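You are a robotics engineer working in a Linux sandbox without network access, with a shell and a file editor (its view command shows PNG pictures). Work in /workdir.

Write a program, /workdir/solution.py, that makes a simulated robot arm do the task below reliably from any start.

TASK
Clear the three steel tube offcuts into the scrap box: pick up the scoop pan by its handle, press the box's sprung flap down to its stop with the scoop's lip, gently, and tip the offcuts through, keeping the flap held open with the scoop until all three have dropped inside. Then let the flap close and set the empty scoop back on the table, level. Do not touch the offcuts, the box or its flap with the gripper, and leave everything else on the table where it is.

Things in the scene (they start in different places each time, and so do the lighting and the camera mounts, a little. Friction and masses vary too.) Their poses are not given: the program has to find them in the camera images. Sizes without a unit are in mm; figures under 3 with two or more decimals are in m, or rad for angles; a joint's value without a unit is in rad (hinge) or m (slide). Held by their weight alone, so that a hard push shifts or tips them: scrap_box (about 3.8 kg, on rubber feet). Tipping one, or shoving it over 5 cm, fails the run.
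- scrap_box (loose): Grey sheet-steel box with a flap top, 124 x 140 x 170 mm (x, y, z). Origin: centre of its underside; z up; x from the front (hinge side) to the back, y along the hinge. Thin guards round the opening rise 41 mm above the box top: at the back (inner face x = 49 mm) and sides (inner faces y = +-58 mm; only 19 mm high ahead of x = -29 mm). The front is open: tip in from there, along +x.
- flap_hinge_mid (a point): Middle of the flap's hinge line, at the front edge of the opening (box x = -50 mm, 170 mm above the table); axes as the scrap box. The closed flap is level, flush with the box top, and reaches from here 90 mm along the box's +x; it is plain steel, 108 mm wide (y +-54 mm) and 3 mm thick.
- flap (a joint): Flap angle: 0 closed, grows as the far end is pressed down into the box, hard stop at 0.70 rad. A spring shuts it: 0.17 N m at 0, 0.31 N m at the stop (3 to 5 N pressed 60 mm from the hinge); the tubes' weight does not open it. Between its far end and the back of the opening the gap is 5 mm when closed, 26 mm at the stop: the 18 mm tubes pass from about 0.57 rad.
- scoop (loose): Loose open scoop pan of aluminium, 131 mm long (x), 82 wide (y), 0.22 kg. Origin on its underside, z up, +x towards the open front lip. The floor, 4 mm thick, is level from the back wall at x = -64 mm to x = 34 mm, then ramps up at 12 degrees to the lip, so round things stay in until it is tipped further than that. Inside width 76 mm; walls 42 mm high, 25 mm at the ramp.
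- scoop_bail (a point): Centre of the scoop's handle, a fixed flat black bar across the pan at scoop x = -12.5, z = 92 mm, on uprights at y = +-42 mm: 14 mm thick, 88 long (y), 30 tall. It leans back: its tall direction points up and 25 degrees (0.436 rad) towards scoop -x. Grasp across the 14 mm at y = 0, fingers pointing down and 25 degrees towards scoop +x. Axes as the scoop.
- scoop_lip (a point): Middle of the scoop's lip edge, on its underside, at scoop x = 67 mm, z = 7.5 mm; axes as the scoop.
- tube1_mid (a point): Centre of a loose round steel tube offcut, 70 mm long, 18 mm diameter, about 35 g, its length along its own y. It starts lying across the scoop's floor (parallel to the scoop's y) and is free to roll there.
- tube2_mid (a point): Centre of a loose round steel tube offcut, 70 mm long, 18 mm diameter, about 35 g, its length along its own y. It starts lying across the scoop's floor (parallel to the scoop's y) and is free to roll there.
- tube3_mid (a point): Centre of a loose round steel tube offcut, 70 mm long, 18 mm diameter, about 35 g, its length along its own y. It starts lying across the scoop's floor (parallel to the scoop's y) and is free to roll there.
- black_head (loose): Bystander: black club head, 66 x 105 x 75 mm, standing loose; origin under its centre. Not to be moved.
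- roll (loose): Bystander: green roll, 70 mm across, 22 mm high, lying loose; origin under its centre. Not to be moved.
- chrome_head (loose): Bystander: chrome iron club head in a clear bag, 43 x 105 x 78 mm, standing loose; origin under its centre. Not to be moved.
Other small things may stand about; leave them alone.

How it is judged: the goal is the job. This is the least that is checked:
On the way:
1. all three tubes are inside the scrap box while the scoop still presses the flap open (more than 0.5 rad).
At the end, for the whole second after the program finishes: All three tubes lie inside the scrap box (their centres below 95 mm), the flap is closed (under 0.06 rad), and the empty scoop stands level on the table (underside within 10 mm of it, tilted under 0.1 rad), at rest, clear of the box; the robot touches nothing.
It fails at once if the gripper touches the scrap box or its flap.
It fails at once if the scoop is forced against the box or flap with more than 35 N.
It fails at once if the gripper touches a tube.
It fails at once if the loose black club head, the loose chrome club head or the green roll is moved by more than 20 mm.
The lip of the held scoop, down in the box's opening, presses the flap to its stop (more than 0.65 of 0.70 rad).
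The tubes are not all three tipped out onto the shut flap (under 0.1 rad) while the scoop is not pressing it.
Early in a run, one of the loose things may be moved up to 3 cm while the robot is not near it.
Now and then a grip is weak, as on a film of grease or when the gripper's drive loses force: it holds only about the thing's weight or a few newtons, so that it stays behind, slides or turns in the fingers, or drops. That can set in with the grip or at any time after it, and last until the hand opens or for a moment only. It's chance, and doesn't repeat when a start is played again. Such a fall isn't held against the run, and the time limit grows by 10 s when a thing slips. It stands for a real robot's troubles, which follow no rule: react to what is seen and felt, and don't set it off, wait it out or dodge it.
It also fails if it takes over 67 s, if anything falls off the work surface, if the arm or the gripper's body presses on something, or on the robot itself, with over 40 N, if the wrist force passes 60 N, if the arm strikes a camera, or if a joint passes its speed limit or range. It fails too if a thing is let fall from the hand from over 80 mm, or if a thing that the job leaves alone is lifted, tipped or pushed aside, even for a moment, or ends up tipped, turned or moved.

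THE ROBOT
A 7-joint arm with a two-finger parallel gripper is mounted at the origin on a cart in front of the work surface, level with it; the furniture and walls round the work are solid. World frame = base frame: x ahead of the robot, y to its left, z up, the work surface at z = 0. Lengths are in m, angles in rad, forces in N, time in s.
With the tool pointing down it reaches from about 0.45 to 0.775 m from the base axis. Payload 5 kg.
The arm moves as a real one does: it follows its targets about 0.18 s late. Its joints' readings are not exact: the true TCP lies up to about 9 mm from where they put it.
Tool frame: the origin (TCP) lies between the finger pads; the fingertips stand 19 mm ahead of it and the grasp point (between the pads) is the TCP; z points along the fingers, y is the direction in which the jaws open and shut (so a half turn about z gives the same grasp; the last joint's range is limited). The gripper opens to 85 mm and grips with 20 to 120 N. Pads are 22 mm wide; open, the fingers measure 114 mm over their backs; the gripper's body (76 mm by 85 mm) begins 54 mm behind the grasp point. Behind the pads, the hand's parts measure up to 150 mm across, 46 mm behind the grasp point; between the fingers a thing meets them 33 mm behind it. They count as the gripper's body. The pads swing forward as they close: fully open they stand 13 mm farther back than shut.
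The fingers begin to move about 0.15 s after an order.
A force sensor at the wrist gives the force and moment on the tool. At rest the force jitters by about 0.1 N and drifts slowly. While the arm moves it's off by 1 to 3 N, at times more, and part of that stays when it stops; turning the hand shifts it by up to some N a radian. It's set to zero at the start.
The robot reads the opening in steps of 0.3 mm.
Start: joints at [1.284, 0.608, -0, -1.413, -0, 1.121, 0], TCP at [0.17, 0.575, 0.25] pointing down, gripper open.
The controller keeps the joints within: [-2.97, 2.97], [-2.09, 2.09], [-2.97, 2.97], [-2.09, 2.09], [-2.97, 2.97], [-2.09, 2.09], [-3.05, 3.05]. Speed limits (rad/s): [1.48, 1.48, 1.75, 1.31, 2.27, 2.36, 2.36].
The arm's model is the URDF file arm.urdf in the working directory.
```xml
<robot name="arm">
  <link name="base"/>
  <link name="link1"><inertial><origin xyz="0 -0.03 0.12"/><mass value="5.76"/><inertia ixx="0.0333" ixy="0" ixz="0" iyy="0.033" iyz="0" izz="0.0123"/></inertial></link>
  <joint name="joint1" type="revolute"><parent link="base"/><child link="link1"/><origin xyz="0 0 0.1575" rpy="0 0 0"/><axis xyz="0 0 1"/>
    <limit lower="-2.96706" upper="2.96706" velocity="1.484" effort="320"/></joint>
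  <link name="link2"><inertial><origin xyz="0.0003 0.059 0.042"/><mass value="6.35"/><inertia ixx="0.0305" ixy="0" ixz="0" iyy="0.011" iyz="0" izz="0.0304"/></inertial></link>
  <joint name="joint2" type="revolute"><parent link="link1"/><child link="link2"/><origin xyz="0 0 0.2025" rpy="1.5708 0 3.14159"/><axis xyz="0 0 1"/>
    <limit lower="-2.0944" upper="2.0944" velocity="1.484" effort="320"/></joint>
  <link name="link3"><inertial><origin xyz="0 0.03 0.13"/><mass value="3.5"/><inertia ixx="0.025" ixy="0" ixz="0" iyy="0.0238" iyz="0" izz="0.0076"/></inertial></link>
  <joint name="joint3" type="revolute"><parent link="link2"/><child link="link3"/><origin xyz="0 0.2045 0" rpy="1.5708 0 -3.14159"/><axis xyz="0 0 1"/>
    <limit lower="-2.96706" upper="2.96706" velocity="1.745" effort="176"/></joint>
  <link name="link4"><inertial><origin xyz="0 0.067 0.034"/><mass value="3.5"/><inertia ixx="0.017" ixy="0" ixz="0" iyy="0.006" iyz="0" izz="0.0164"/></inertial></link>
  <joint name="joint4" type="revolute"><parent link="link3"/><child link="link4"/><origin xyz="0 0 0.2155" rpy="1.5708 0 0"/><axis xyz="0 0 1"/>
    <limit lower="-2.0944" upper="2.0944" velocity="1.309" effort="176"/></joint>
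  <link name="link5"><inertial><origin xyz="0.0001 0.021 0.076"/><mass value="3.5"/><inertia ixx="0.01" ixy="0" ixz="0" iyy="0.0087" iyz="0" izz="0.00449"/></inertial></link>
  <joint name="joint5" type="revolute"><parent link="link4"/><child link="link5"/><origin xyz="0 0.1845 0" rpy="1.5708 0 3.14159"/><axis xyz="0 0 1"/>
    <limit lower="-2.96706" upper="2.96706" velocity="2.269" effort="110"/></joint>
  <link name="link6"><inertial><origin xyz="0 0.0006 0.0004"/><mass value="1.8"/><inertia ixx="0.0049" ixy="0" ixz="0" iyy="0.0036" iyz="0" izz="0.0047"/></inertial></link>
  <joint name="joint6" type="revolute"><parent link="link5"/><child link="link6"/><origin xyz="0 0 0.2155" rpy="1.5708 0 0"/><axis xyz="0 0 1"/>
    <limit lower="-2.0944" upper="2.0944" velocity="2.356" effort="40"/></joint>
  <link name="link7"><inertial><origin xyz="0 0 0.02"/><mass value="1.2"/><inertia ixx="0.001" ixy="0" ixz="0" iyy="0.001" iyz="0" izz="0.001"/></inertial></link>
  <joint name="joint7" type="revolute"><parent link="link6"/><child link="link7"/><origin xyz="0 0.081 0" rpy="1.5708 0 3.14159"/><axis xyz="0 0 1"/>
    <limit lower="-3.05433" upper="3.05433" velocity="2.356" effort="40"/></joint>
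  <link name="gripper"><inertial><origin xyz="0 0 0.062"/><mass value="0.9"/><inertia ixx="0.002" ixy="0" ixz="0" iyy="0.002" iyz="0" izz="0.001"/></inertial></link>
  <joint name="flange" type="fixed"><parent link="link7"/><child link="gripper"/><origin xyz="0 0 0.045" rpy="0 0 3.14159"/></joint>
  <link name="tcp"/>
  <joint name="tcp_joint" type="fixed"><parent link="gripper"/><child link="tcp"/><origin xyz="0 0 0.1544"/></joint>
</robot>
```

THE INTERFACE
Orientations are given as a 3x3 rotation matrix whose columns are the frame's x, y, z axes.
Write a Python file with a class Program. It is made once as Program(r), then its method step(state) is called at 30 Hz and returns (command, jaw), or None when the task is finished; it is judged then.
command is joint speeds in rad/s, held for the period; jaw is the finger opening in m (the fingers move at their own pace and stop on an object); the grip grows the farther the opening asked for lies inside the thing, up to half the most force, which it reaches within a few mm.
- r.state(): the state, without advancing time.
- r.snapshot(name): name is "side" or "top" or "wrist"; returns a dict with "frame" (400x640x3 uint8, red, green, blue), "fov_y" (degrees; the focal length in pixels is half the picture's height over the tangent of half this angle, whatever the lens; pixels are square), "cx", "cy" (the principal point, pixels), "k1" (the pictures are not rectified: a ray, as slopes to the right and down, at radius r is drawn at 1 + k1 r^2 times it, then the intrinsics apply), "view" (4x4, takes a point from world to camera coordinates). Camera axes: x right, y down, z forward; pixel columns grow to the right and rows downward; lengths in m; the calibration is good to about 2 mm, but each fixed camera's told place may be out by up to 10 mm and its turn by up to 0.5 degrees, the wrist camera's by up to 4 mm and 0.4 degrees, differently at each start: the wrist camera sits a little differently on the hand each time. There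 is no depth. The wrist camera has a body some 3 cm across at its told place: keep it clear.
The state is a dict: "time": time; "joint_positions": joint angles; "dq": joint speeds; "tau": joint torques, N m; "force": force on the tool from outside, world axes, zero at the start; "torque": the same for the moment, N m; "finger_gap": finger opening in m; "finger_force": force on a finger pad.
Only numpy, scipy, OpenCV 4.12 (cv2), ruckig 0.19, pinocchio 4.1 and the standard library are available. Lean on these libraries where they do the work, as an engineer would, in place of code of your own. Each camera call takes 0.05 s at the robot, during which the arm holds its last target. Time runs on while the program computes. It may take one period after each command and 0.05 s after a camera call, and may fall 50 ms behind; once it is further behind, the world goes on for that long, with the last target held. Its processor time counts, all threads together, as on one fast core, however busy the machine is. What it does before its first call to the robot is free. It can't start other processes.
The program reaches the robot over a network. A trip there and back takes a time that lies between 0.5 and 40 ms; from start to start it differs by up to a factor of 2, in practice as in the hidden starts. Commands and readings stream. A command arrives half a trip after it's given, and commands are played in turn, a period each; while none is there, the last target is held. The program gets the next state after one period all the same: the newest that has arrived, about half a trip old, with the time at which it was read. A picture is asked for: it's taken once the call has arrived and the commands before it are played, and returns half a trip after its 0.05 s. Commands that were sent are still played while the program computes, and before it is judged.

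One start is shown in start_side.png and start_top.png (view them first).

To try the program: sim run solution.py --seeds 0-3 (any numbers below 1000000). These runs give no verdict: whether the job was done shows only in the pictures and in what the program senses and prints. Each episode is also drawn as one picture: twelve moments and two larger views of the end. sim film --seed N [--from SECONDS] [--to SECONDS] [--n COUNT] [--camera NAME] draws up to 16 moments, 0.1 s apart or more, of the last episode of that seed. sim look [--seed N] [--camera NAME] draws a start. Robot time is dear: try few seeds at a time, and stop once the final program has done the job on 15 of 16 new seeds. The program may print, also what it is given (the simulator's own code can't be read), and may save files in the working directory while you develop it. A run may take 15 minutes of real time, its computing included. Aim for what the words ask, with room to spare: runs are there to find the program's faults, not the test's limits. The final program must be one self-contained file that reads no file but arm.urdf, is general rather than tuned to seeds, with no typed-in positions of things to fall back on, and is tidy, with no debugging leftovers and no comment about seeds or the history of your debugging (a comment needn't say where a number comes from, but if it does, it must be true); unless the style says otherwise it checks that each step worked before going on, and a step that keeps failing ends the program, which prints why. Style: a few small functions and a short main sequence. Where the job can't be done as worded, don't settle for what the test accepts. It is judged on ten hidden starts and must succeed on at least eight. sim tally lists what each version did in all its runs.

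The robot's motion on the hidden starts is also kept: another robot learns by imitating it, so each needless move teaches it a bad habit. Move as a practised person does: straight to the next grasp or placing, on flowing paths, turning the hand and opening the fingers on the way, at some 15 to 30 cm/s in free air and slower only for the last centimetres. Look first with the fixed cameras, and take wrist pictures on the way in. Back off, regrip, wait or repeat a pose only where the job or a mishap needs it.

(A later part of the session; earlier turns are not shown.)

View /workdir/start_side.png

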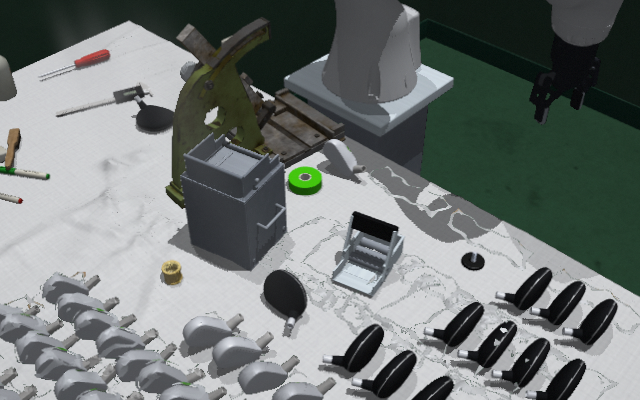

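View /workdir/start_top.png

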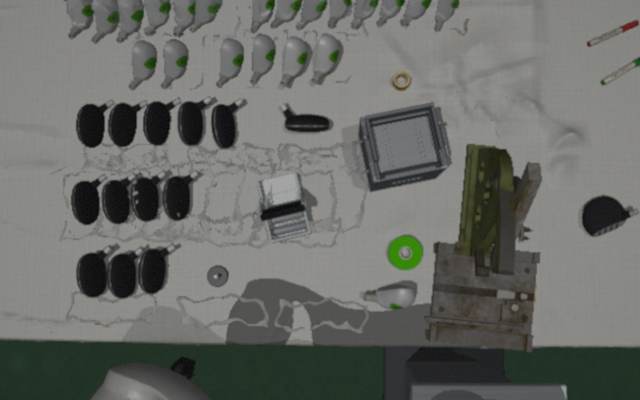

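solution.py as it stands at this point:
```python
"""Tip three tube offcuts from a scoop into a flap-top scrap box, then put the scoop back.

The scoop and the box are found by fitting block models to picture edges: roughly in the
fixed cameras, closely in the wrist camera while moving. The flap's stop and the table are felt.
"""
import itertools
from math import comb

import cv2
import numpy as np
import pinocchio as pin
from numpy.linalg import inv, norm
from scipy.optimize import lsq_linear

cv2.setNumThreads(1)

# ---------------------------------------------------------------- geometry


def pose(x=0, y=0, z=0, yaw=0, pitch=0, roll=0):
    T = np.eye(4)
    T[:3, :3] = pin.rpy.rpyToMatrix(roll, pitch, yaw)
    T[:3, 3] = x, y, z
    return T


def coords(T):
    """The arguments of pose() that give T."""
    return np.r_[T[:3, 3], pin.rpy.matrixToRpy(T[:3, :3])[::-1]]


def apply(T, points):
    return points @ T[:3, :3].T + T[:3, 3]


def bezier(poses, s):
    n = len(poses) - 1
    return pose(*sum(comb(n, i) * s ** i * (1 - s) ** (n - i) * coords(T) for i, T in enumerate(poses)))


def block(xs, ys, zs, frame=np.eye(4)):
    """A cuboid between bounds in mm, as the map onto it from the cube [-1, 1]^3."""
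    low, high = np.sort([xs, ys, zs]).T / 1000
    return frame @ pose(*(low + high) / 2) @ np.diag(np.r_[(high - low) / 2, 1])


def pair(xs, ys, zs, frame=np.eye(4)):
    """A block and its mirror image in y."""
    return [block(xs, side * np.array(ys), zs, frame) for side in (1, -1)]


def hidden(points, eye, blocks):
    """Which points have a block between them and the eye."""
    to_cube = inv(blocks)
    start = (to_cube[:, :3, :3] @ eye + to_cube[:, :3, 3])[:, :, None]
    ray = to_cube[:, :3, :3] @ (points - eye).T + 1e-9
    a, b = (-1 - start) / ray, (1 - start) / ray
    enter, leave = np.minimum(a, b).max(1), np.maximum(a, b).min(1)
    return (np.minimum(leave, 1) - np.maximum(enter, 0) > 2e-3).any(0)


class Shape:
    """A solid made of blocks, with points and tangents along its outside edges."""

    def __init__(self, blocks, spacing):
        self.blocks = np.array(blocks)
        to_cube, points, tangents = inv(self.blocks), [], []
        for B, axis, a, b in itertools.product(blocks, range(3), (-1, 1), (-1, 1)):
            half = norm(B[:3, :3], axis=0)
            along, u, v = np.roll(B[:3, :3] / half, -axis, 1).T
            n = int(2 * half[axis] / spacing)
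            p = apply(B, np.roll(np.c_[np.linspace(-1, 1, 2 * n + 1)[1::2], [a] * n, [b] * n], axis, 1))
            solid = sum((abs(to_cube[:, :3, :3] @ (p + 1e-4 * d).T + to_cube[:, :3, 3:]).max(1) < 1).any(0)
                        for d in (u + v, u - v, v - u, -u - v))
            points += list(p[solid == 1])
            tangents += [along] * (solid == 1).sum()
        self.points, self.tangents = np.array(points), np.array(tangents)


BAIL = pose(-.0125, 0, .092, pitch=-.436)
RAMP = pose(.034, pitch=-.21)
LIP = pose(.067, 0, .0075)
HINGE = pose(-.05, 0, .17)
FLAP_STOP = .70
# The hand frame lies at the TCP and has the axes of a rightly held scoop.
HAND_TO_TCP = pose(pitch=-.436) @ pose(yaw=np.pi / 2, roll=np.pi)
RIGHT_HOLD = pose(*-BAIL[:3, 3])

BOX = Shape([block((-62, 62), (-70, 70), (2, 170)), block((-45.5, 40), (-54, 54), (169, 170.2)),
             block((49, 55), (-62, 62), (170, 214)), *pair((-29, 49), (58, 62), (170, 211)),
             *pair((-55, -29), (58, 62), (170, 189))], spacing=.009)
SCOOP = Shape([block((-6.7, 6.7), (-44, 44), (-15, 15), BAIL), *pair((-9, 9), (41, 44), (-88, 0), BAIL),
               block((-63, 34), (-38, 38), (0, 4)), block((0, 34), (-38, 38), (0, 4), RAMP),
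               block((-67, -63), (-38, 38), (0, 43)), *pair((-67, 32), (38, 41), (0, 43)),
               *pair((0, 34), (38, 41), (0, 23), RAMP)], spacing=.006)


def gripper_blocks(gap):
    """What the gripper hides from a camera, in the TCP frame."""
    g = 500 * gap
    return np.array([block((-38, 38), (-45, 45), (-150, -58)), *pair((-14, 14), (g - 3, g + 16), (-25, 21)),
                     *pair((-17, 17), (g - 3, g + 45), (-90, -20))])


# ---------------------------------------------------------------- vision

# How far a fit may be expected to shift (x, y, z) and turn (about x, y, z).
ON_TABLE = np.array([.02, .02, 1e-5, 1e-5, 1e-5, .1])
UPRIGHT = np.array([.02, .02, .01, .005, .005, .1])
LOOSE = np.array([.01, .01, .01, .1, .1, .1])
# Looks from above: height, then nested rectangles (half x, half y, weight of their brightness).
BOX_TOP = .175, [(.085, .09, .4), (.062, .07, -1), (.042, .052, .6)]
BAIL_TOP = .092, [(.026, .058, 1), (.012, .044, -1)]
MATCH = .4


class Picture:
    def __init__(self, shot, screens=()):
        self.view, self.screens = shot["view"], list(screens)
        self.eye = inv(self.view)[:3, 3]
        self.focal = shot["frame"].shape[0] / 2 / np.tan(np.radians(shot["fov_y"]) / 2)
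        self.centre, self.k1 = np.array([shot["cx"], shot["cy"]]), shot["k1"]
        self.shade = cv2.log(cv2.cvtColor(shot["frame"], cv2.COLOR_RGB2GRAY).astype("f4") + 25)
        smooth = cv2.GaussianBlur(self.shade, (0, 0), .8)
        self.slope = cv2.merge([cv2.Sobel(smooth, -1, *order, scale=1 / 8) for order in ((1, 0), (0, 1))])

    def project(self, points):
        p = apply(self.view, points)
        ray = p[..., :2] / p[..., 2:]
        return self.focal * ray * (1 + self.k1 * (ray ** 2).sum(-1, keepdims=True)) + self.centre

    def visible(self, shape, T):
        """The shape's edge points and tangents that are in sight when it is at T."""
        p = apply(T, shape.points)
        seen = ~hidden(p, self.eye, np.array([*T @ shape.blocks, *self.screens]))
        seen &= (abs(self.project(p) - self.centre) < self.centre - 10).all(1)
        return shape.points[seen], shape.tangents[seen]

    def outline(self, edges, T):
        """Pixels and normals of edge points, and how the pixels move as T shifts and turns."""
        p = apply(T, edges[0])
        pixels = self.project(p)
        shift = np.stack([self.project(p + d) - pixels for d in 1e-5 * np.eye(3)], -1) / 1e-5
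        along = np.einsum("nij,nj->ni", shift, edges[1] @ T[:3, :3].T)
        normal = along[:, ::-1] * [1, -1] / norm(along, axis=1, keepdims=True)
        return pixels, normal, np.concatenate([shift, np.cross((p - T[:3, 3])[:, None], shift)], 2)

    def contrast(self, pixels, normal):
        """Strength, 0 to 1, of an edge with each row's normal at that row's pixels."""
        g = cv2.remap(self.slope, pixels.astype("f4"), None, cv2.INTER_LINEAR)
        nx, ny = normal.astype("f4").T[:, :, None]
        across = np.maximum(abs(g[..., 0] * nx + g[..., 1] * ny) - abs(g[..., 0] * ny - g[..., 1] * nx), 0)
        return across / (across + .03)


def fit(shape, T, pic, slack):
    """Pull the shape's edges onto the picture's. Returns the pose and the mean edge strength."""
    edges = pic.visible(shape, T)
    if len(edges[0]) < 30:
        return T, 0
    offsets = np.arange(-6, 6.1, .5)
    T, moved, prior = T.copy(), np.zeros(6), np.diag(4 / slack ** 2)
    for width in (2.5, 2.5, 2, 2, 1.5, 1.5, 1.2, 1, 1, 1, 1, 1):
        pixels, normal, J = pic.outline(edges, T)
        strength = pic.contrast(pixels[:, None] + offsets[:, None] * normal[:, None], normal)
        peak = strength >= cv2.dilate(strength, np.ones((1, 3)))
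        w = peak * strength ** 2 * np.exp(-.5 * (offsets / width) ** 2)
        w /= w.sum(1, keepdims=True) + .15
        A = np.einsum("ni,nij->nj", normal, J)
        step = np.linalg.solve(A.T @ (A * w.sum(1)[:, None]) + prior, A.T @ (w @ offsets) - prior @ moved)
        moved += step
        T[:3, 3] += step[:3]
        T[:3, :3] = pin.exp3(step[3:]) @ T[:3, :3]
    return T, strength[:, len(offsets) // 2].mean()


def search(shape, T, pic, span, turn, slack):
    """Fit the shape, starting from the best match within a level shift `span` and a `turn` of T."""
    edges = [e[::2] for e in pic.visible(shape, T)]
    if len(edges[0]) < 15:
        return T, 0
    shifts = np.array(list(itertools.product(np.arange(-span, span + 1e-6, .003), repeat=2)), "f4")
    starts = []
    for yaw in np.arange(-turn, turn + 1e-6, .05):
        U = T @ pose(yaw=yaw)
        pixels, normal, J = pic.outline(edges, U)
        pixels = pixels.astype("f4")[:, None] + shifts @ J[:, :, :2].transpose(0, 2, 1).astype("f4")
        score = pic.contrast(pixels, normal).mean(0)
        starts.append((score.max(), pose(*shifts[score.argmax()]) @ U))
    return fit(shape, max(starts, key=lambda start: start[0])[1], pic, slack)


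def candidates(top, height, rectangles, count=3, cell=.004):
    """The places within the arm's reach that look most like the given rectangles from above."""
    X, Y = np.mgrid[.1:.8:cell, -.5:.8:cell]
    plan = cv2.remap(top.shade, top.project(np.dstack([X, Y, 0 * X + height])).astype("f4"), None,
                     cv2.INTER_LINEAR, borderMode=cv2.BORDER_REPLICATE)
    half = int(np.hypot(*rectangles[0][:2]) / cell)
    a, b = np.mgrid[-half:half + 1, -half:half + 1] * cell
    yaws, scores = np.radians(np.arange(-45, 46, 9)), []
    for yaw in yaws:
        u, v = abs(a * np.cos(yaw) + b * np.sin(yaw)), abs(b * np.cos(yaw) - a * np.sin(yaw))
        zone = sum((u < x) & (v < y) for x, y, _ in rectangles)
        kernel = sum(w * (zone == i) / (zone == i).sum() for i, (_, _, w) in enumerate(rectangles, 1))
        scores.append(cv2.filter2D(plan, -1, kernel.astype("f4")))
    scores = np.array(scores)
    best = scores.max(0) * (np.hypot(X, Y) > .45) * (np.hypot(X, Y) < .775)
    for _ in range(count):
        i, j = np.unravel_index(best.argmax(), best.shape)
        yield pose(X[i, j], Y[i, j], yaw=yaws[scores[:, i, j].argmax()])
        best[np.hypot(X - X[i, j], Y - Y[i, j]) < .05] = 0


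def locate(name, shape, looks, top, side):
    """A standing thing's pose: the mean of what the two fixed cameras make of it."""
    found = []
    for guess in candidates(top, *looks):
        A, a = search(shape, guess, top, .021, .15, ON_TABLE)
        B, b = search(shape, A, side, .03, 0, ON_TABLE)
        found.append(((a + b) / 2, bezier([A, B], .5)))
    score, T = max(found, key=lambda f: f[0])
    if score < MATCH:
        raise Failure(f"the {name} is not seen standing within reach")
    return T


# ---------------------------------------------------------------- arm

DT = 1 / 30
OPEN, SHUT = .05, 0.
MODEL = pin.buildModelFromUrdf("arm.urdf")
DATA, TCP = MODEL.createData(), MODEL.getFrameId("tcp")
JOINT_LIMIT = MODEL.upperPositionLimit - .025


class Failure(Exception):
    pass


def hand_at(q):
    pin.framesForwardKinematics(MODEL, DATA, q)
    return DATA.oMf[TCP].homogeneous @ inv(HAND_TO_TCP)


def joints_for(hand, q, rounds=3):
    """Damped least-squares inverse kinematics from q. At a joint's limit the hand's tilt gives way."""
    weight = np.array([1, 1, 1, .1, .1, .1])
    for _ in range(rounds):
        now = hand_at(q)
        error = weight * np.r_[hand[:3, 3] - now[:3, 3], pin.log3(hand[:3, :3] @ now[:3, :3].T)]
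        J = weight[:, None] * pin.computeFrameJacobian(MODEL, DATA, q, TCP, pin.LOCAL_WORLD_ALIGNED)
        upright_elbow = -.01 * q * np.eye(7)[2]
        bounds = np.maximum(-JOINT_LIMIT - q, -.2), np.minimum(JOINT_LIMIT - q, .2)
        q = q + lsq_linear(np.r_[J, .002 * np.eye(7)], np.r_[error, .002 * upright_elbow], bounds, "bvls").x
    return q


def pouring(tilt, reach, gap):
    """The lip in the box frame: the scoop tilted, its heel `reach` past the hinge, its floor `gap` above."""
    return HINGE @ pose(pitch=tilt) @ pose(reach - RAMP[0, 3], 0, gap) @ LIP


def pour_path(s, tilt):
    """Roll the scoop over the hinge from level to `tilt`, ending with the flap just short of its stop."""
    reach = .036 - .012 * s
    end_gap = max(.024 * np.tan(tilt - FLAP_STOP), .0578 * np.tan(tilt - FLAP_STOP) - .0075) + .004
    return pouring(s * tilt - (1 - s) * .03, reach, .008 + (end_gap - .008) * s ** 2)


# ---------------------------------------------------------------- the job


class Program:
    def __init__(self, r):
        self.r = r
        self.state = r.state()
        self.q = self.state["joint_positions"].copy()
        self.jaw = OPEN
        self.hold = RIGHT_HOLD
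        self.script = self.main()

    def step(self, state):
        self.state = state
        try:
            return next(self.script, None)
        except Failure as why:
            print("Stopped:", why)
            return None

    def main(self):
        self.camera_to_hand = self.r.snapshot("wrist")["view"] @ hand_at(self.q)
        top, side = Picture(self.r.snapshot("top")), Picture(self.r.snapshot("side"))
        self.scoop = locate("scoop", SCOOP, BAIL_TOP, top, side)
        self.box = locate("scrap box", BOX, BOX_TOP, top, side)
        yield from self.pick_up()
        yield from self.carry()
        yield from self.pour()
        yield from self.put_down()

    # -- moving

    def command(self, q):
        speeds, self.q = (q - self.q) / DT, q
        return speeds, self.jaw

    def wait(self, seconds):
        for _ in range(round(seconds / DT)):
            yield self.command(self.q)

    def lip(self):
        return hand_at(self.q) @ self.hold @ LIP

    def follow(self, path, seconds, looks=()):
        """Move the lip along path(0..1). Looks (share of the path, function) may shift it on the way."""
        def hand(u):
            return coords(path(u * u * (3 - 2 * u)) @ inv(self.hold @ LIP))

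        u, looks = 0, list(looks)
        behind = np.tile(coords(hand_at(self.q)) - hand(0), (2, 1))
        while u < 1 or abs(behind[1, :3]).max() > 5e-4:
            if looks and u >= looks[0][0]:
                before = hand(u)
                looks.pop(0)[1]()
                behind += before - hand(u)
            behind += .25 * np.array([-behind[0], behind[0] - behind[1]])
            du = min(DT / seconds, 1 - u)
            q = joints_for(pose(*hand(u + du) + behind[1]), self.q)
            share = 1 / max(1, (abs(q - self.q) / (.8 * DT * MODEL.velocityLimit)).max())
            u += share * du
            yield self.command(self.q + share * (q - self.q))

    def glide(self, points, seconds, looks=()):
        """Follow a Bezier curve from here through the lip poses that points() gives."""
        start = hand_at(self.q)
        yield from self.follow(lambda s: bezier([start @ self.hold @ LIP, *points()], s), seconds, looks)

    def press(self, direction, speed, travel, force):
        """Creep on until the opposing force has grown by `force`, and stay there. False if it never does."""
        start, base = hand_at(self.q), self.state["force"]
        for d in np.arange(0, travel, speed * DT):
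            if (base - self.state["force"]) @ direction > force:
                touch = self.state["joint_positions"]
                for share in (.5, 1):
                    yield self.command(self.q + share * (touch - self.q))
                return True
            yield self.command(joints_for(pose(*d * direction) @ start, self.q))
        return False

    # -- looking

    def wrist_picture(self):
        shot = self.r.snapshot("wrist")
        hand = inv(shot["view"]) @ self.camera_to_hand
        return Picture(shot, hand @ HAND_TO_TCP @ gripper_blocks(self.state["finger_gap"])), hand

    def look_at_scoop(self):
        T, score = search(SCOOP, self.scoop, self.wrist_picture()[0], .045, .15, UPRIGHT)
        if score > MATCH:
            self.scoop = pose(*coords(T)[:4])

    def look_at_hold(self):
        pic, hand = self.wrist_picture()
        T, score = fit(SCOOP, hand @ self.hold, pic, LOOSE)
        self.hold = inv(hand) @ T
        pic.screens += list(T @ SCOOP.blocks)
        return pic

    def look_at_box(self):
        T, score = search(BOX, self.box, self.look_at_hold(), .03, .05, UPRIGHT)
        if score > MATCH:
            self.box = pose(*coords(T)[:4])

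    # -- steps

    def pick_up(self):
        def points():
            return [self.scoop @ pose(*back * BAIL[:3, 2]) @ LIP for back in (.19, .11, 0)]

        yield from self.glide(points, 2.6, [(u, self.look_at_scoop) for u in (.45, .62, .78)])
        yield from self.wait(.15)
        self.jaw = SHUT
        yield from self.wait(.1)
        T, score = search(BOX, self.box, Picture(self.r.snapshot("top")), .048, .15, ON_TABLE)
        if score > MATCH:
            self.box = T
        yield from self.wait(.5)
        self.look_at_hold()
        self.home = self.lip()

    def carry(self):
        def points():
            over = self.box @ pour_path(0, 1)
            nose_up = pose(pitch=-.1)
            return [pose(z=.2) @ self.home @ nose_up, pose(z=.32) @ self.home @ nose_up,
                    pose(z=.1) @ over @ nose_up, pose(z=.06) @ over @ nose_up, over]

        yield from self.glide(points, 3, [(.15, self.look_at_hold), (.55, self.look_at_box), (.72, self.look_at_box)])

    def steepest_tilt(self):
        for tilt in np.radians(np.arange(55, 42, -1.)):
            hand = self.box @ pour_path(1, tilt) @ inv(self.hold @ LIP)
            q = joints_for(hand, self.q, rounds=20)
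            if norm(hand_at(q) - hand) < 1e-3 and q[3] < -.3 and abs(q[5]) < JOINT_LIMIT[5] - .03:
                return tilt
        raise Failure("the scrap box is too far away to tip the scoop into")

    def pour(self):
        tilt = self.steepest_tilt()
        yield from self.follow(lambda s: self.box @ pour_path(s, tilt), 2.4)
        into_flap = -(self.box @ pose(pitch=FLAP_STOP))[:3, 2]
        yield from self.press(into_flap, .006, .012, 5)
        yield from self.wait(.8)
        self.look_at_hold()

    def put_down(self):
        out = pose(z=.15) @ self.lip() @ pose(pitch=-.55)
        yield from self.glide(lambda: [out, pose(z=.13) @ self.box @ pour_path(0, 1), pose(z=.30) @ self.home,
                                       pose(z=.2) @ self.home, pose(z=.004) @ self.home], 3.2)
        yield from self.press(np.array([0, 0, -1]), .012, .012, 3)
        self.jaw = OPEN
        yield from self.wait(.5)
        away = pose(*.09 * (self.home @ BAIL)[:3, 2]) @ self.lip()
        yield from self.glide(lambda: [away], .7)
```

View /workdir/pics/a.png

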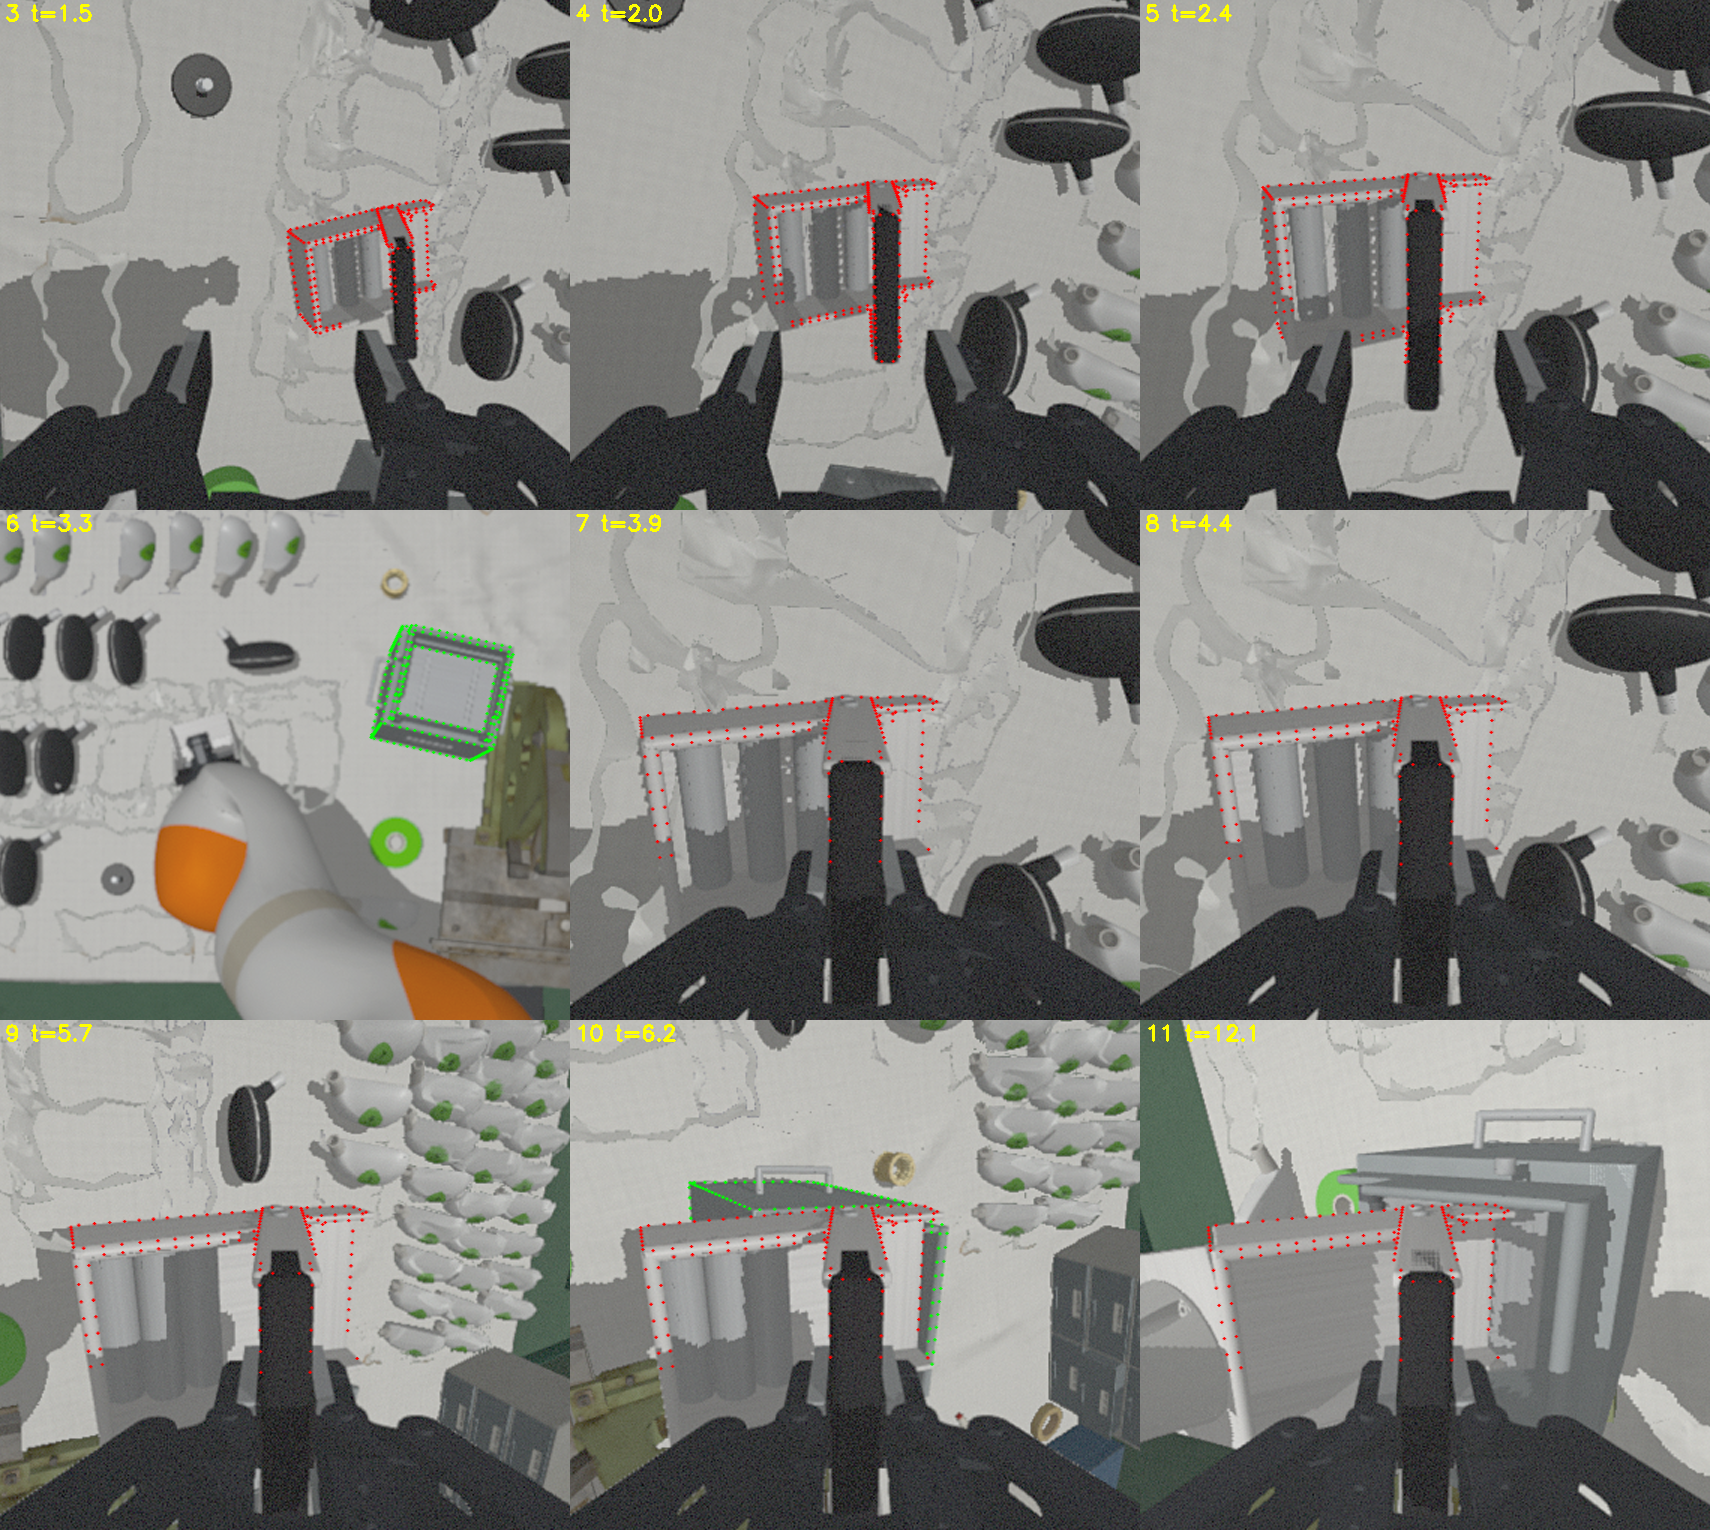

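```bash
cd /workdir; python show.py 30273004 15.1 16 1 b | tail -28 | cut -c1-150;python show.py 30273004 3.4 4.1 1 b | tail -18| cut -c1-150
python - <<'E'
s=open('solution.py').read()
s=s.replace("        yield from self.wait(.5)\n        self.look_at_hold()","        self.r.snapshot('side')\n        yield from self.wait(.4)\n        self.look_at_hold()")
s=s.replace("(.55, self.look_at_box), (.72, self.look_at_box)","(.45, self.look_at_hold), (.72, self.look_at_box), (.82, self.look_at_box),(.95,self.look_at_box)")
s=s.replace("        yield from self.wait(.5)\n        away","        self.r.snapshot('top')\n        yield from self.wait(.4)\n        away").replace(".006, .012, 5",".006, .016, 4").replace(".012, .012, 3",".006, .012, 2")
open('dev.py','w').write(s+open('tail.py').read())
E
sim run dev.py --seeds 2-7
```

```text
11 11.9 wrist scoop [573.8 169.6 178.8  12.5  50.6  -1.8] 0.44 [-2.3 -1.1  0.7 -0.4 -0.3 -1.1]
15.12 put_down/glide/follow  [-29.8 233.4  26.5 -12.1  -0.5  -0.1] F [-0.2 -0.1 -3.3] M [-4.8 71.8 -0.8] gap 13.1 ff 68 cpu 0
15.16 put_down/glide/follow  [-29.8 233.4  22.8 -12.1  -0.5  -0.1] F [-0.1  0.0 -3.4] M [-4.1 71.7 -0.6] gap 13.1 ff 68 cpu 0
15.19 put_down/glide/follow  [-29.9 233.4  19.6 -12.1  -0.5  -0.1] F [-0.3 -0.2 -4.3] M [-4.8 69.9 -1.6] gap 13.1 ff 68 cpu 0
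15.22 put_down/press         [-29.9 233.4  17.0 -12.1  -0.5  -0.1] F [-0.0  0.2 -4.0] M [-2.9 70.6 -0.5] gap 13.1 ff 68 cpu 0
15.26 put_down/press         [-30.0 233.4  14.9 -12.1  -0.5  -0.1] F [ 0.0  0.7 -3.9] M [-5.6 71.2 -1.7] gap 13.1 ff 68 cpu 0
15.29 put_down/press         [-30.0 233.4  13.3 -12.0  -0.5  -0.1] F [-0.4  0.5 -3.5] M [-6.4 69.2  0.1] gap 13.1 ff 68 cpu 0
15.32 put_down/press         [-30.0 233.4  12.1 -12.0  -0.5  -0.1] F [ 0.2  0.0 -3.3] M [-3.9 68.9  1.0] gap 13.1 ff 68 cpu 0
15.36 put_down/press         [-30.0 233.5  11.2 -12.0  -0.5  -0.1] F [ 0.3 -0.2 -2.6] M [-4.1 68.0 -0.5] gap 13.1 ff 68 cpu 0
15.39 put_down/press         [-30.0 233.4  10.5 -12.1  -0.5  -0.1] F [ 0.3 -0.1 -2.2] M [-5.7 68.1 -1.4] gap 13.1 ff 68 cpu 1
15.43 put_down/press         [-29.9 233.4  10.0 -12.1  -0.5  -0.1] F [ 0.2 -0.2 -1.8] M [-5.2 66.1  0.5] gap 13.1 ff 68 cpu 0
15.46 put_down/press         [-30.0 233.4   9.3 -12.1  -0.5  -0.1] F [ 0.0  0.0 -2.2] M [-3.5 67.3 -1.1] gap 13.1 ff 68 cpu 0
15.49 put_down/press         [-29.9 233.4   8.8 -12.1  -0.5  -0.1] F [ 0.1 -0.0 -2.2] M [-3.8 66.0  1.5] gap 13.1 ff 68 cpu 0
15.53 put_down/press         [-29.9 233.5   8.4 -12.0  -0.5  -0.1] F [-0.1  0.3 -2.2] M [-5.5 67.2 -0.2] gap 13.1 ff 68 cpu 0
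15.56 put_down/press         [-29.9 233.4   8.0 -12.1  -0.5  -0.1] F [-0.0 -0.0 -2.3] M [-4.0 66.3 -1.0] gap 13.1 ff 68 cpu 0
15.59 put_down/press         [-30.0 233.5   7.5 -12.0  -0.5  -0.1] F [-0.2  0.1 -2.5] M [-5.5 67.7  0.7] gap 13.1 ff 68 cpu 0
15.62 put_down/press         [-29.9 233.5   7.2 -12.0  -0.5  -0.1] F [-1.8  0.8  8.2] M [-12.7 -14.1   5.0] gap 13.1 ff 70 cpu 0
15.66 put_down/press         [-29.6 233.7   7.1 -12.0  -0.6  -0.1] F [-3.3  1.1 17.1] M [-40.2 -53.0   0.9] gap 13.1 ff 71 cpu 0
15.69 put_down/wait          [-29.4 233.8   7.0 -12.0  -0.6  -0.0] F [-4.0 -1.1 26.1] M [ -82.9 -106.2  -14.9] gap 13.1 ff 72 cpu 0
15.72 put_down/wait          [-29.3 233.8   7.0 -12.0  -0.6  -0.0] F [-3.3 -0.9 22.7] M [-79.1 -85.9 -12.3] gap 13.1 ff 72 cpu 0
15.76 put_down/wait          [-29.3 233.8   7.1 -12.0  -0.6  -0.0] F [-0.6 -0.1 14.8] M [-67.8 -79.1  -9.7] gap 13.1 ff 71 cpu 0
15.79 put_down/wait          [-29.3 233.7   7.2 -12.0  -0.6  -0.0] F [ 0.7 -0.3 10.3] M [-57.1 -62.9  -5.7] gap 13.1 ff 70 cpu 0
15.82 put_down/wait          [-29.4 233.7   7.2 -12.0  -0.6  -0.1] F [ 1.1 -0.1  7.2] M [-48.0 -50.3  -0.9] gap 13.1 ff 70 cpu 0
15.86 put_down/wait          [-29.5 233.5   7.2 -12.0  -0.6  -0.1] F [-0.2  0.1  0.2] M [-4.6 45.9  1.9] gap 14.6 ff 0 cpu 0
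15.89 put_down/wait          [-29.7 233.6   7.1 -12.0  -0.6  -0.1] F [-0.4  0.1 -0.3] M [-3.2 47.7 -0.9] gap 19.2 ff 0 cpu 0
15.93 put_down/wait          [-29.8 233.5   7.1 -12.0  -0.5  -0.1] F [-0.4  0.3 -0.2] M [-2.6 47.2  0.9] gap 24.1 ff 0 cpu 0
15.96 put_down/wait          [-29.8 233.6   7.1 -12.0  -0.5  -0.1] F [-0.5  0.2  0.3] M [-4.1 47.0  0.3] gap 29.0 ff 0 cpu 0
15.99 put_down/wait          [-29.8 233.6   7.2 -12.0  -0.5  -0.1] F [-0.2  0.0  0.1] M [-3.9 47.0  0.1] gap 33.9 ff 0 cpu 0
3.47 pick_up/wait           [-12.1 214.1   5.1 -13.6  -0.0   0.0] F [0.0 0.3 0.2] M [-0.4 44.5  0.4] gap 40.6 ff 0 cpu 0
3.50 pick_up/wait           [-12.1 214.1   5.0 -13.6  -0.0   0.0] F [-0.0  0.5  0.0] M [ 0.6 46.7  1.8] gap 35.4 ff 0 cpu 0
3.53 pick_up/wait           [-12.1 214.1   5.0 -13.6  -0.0   0.0] F [-0.1  0.3  0.1] M [-0.7 45.7  0.1] gap 30.5 ff 0 cpu 0
3.57 pick_up/wait           [-12.1 214.1   5.0 -13.6  -0.0   0.0] F [-0.0  0.3 -0.1] M [-1.7 47.7  0.0] gap 25.6 ff 0 cpu 0
3.60 pick_up/wait           [-12.1 214.1   5.0 -13.6  -0.0   0.0] F [ 0.0  0.4 -0.1] M [-0.3 46.2  2.4] gap 20.4 ff 0 cpu 0
3.63 pick_up/wait           [-12.0 214.1   5.1 -13.6  -0.0   0.0] F [1.4 1.9 2.3] M [11.2 34.7  5.0] gap 15.6 ff 0 cpu 0
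3.67 pick_up/wait           [-11.8 214.2   5.3 -13.6  -0.0   0.0] F [-0.3  0.2  8.0] M [  3.0 -33.7  -1.6] gap 13.4 ff 59 cpu 0
3.70 pick_up/wait           [-11.8 214.2   5.3 -13.6  -0.0   0.0] F [-0.8 -0.2  5.9] M [ -4.3 -28.3  -3.1] gap 13.4 ff 59 cpu 0
3.73 pick_up/wait           [-11.8 214.2   5.3 -13.6  -0.0   0.0] F [-0.5  0.0  5.7] M [ -5.8 -29.1  -4.4] gap 13.4 ff 59 cpu 0
3.77 pick_up/wait           [-11.8 214.2   5.3 -13.6  -0.0   0.0] F [-0.6  0.1  5.7] M [ -4.7 -29.9  -3.5] gap 13.4 ff 59 cpu 0
3.80 pick_up/wait           [-11.8 214.2   5.3 -13.6  -0.0   0.0] F [-0.4  0.0  5.8] M [ -5.3 -30.3  -2.7] gap 13.4 ff 59 cpu 0
3.83 pick_up/wait           [-11.9 214.1   5.2 -13.6  -0.0   0.0] F [-0.2  0.3  4.7] M [ -1.4 -24.4  -2.7] gap 13.4 ff 59 cpu 0
3.87 pick_up/wait           [-11.8 214.2   5.2 -13.6  -0.0   0.0] F [-0.4  0.2  4.9] M [ -3.4 -22.6  -4.9] gap 13.4 ff 59 cpu 0
3.90 carry/glide/follow     [-14.2 214.7   7.2 -13.4  -0.6  -0.0] F [0.3 0.7 1.2] M [5.4 2.1 2.4] gap 13.7 ff 19 cpu 8
3.98 carry/glide/follow     [-14.4 214.7   7.1 -13.4  -0.6  -0.1] F [0.1 0.8 1.2] M [ 3.4 14.7  2.6] gap 14.0 ff 12 cpu 0
4.02 carry/glide/follow     [-14.3 214.6   7.1 -13.4  -0.6  -0.1] F [0.3 0.7 0.4] M [ 4.5 15.5  4.0] gap 14.0 ff 11 cpu 0
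4.05 carry/glide/follow     [-14.4 214.6   7.2 -13.4  -0.6  -0.1] F [ 0.4  0.6 -0.8] M [ 1.0 22.9  1.2] gap 14.0 ff 11 cpu 0
4.08 carry/glide/follow     [-14.4 214.6   7.4 -13.4  -0.6  -0.1] F [ 0.2  0.4 -1.2] M [ 0.3 33.6 -1.3] gap 14.0 ff 9 cpu 0
seed 2: ran (18.71 s, 0.15 s of it while the program computed)
  peaks (forces smoothed over 0.04 s; joint_speed as a share of its limit): {'wrist_N': 9.62, 'joint_speed': 0.62}
  printed:
    log 80537156
seed 3: ran (18.4 s, 0.16 s of it while the program computed)
  peaks (forces smoothed over 0.04 s; joint_speed as a share of its limit): {'wrist_N': 9.58, 'joint_speed': 0.67}
  printed:
    log 74327356
seed 4: ran (18.74 s, 0.14 s of it while the program computed)
  peaks (forces smoothed over 0.04 s; joint_speed as a share of its limit): {'wrist_N': 8.37, 'joint_speed': 0.75}
  printed:
    log 79967486
seed 5: ran (18.94 s, 0.14 s of it while the program computed)
  peaks (forces smoothed over 0.04 s; joint_speed as a share of its limit): {'wrist_N': 10.32, 'joint_speed': 0.66}
  printed:
    log 88449916
seed 6: ran (18.65 s, 0.14 s of it while the program computed)
  peaks (forces smoothed over 0.04 s; joint_speed as a share of its limit): {'wrist_N': 9.56, 'joint_speed': 0.72}
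  printed:
    log 79053413
seed 7: ran (18.03 s, 0.12 s of it while the program computed)
  peaks (forces smoothed over 0.04 s; joint_speed as a share of its limit): {'wrist_N': 9.14, 'joint_speed': 0.65}
  printed:
    log 33767289
seed 2 drawn, picture: /workdir/pics/film_23_2.png
seed 3 drawn, picture: /workdir/pics/film_23_3.png
seed 4 drawn, picture: /workdir/pics/film_23_4.png
seed 5 drawn, picture: /workdir/pics/film_23_5.png
seed 6 drawn, picture: /workdir/pics/film_23_6.png
seed 7 drawn, picture: /workdir/pics/film_23_7.png
6 run
```

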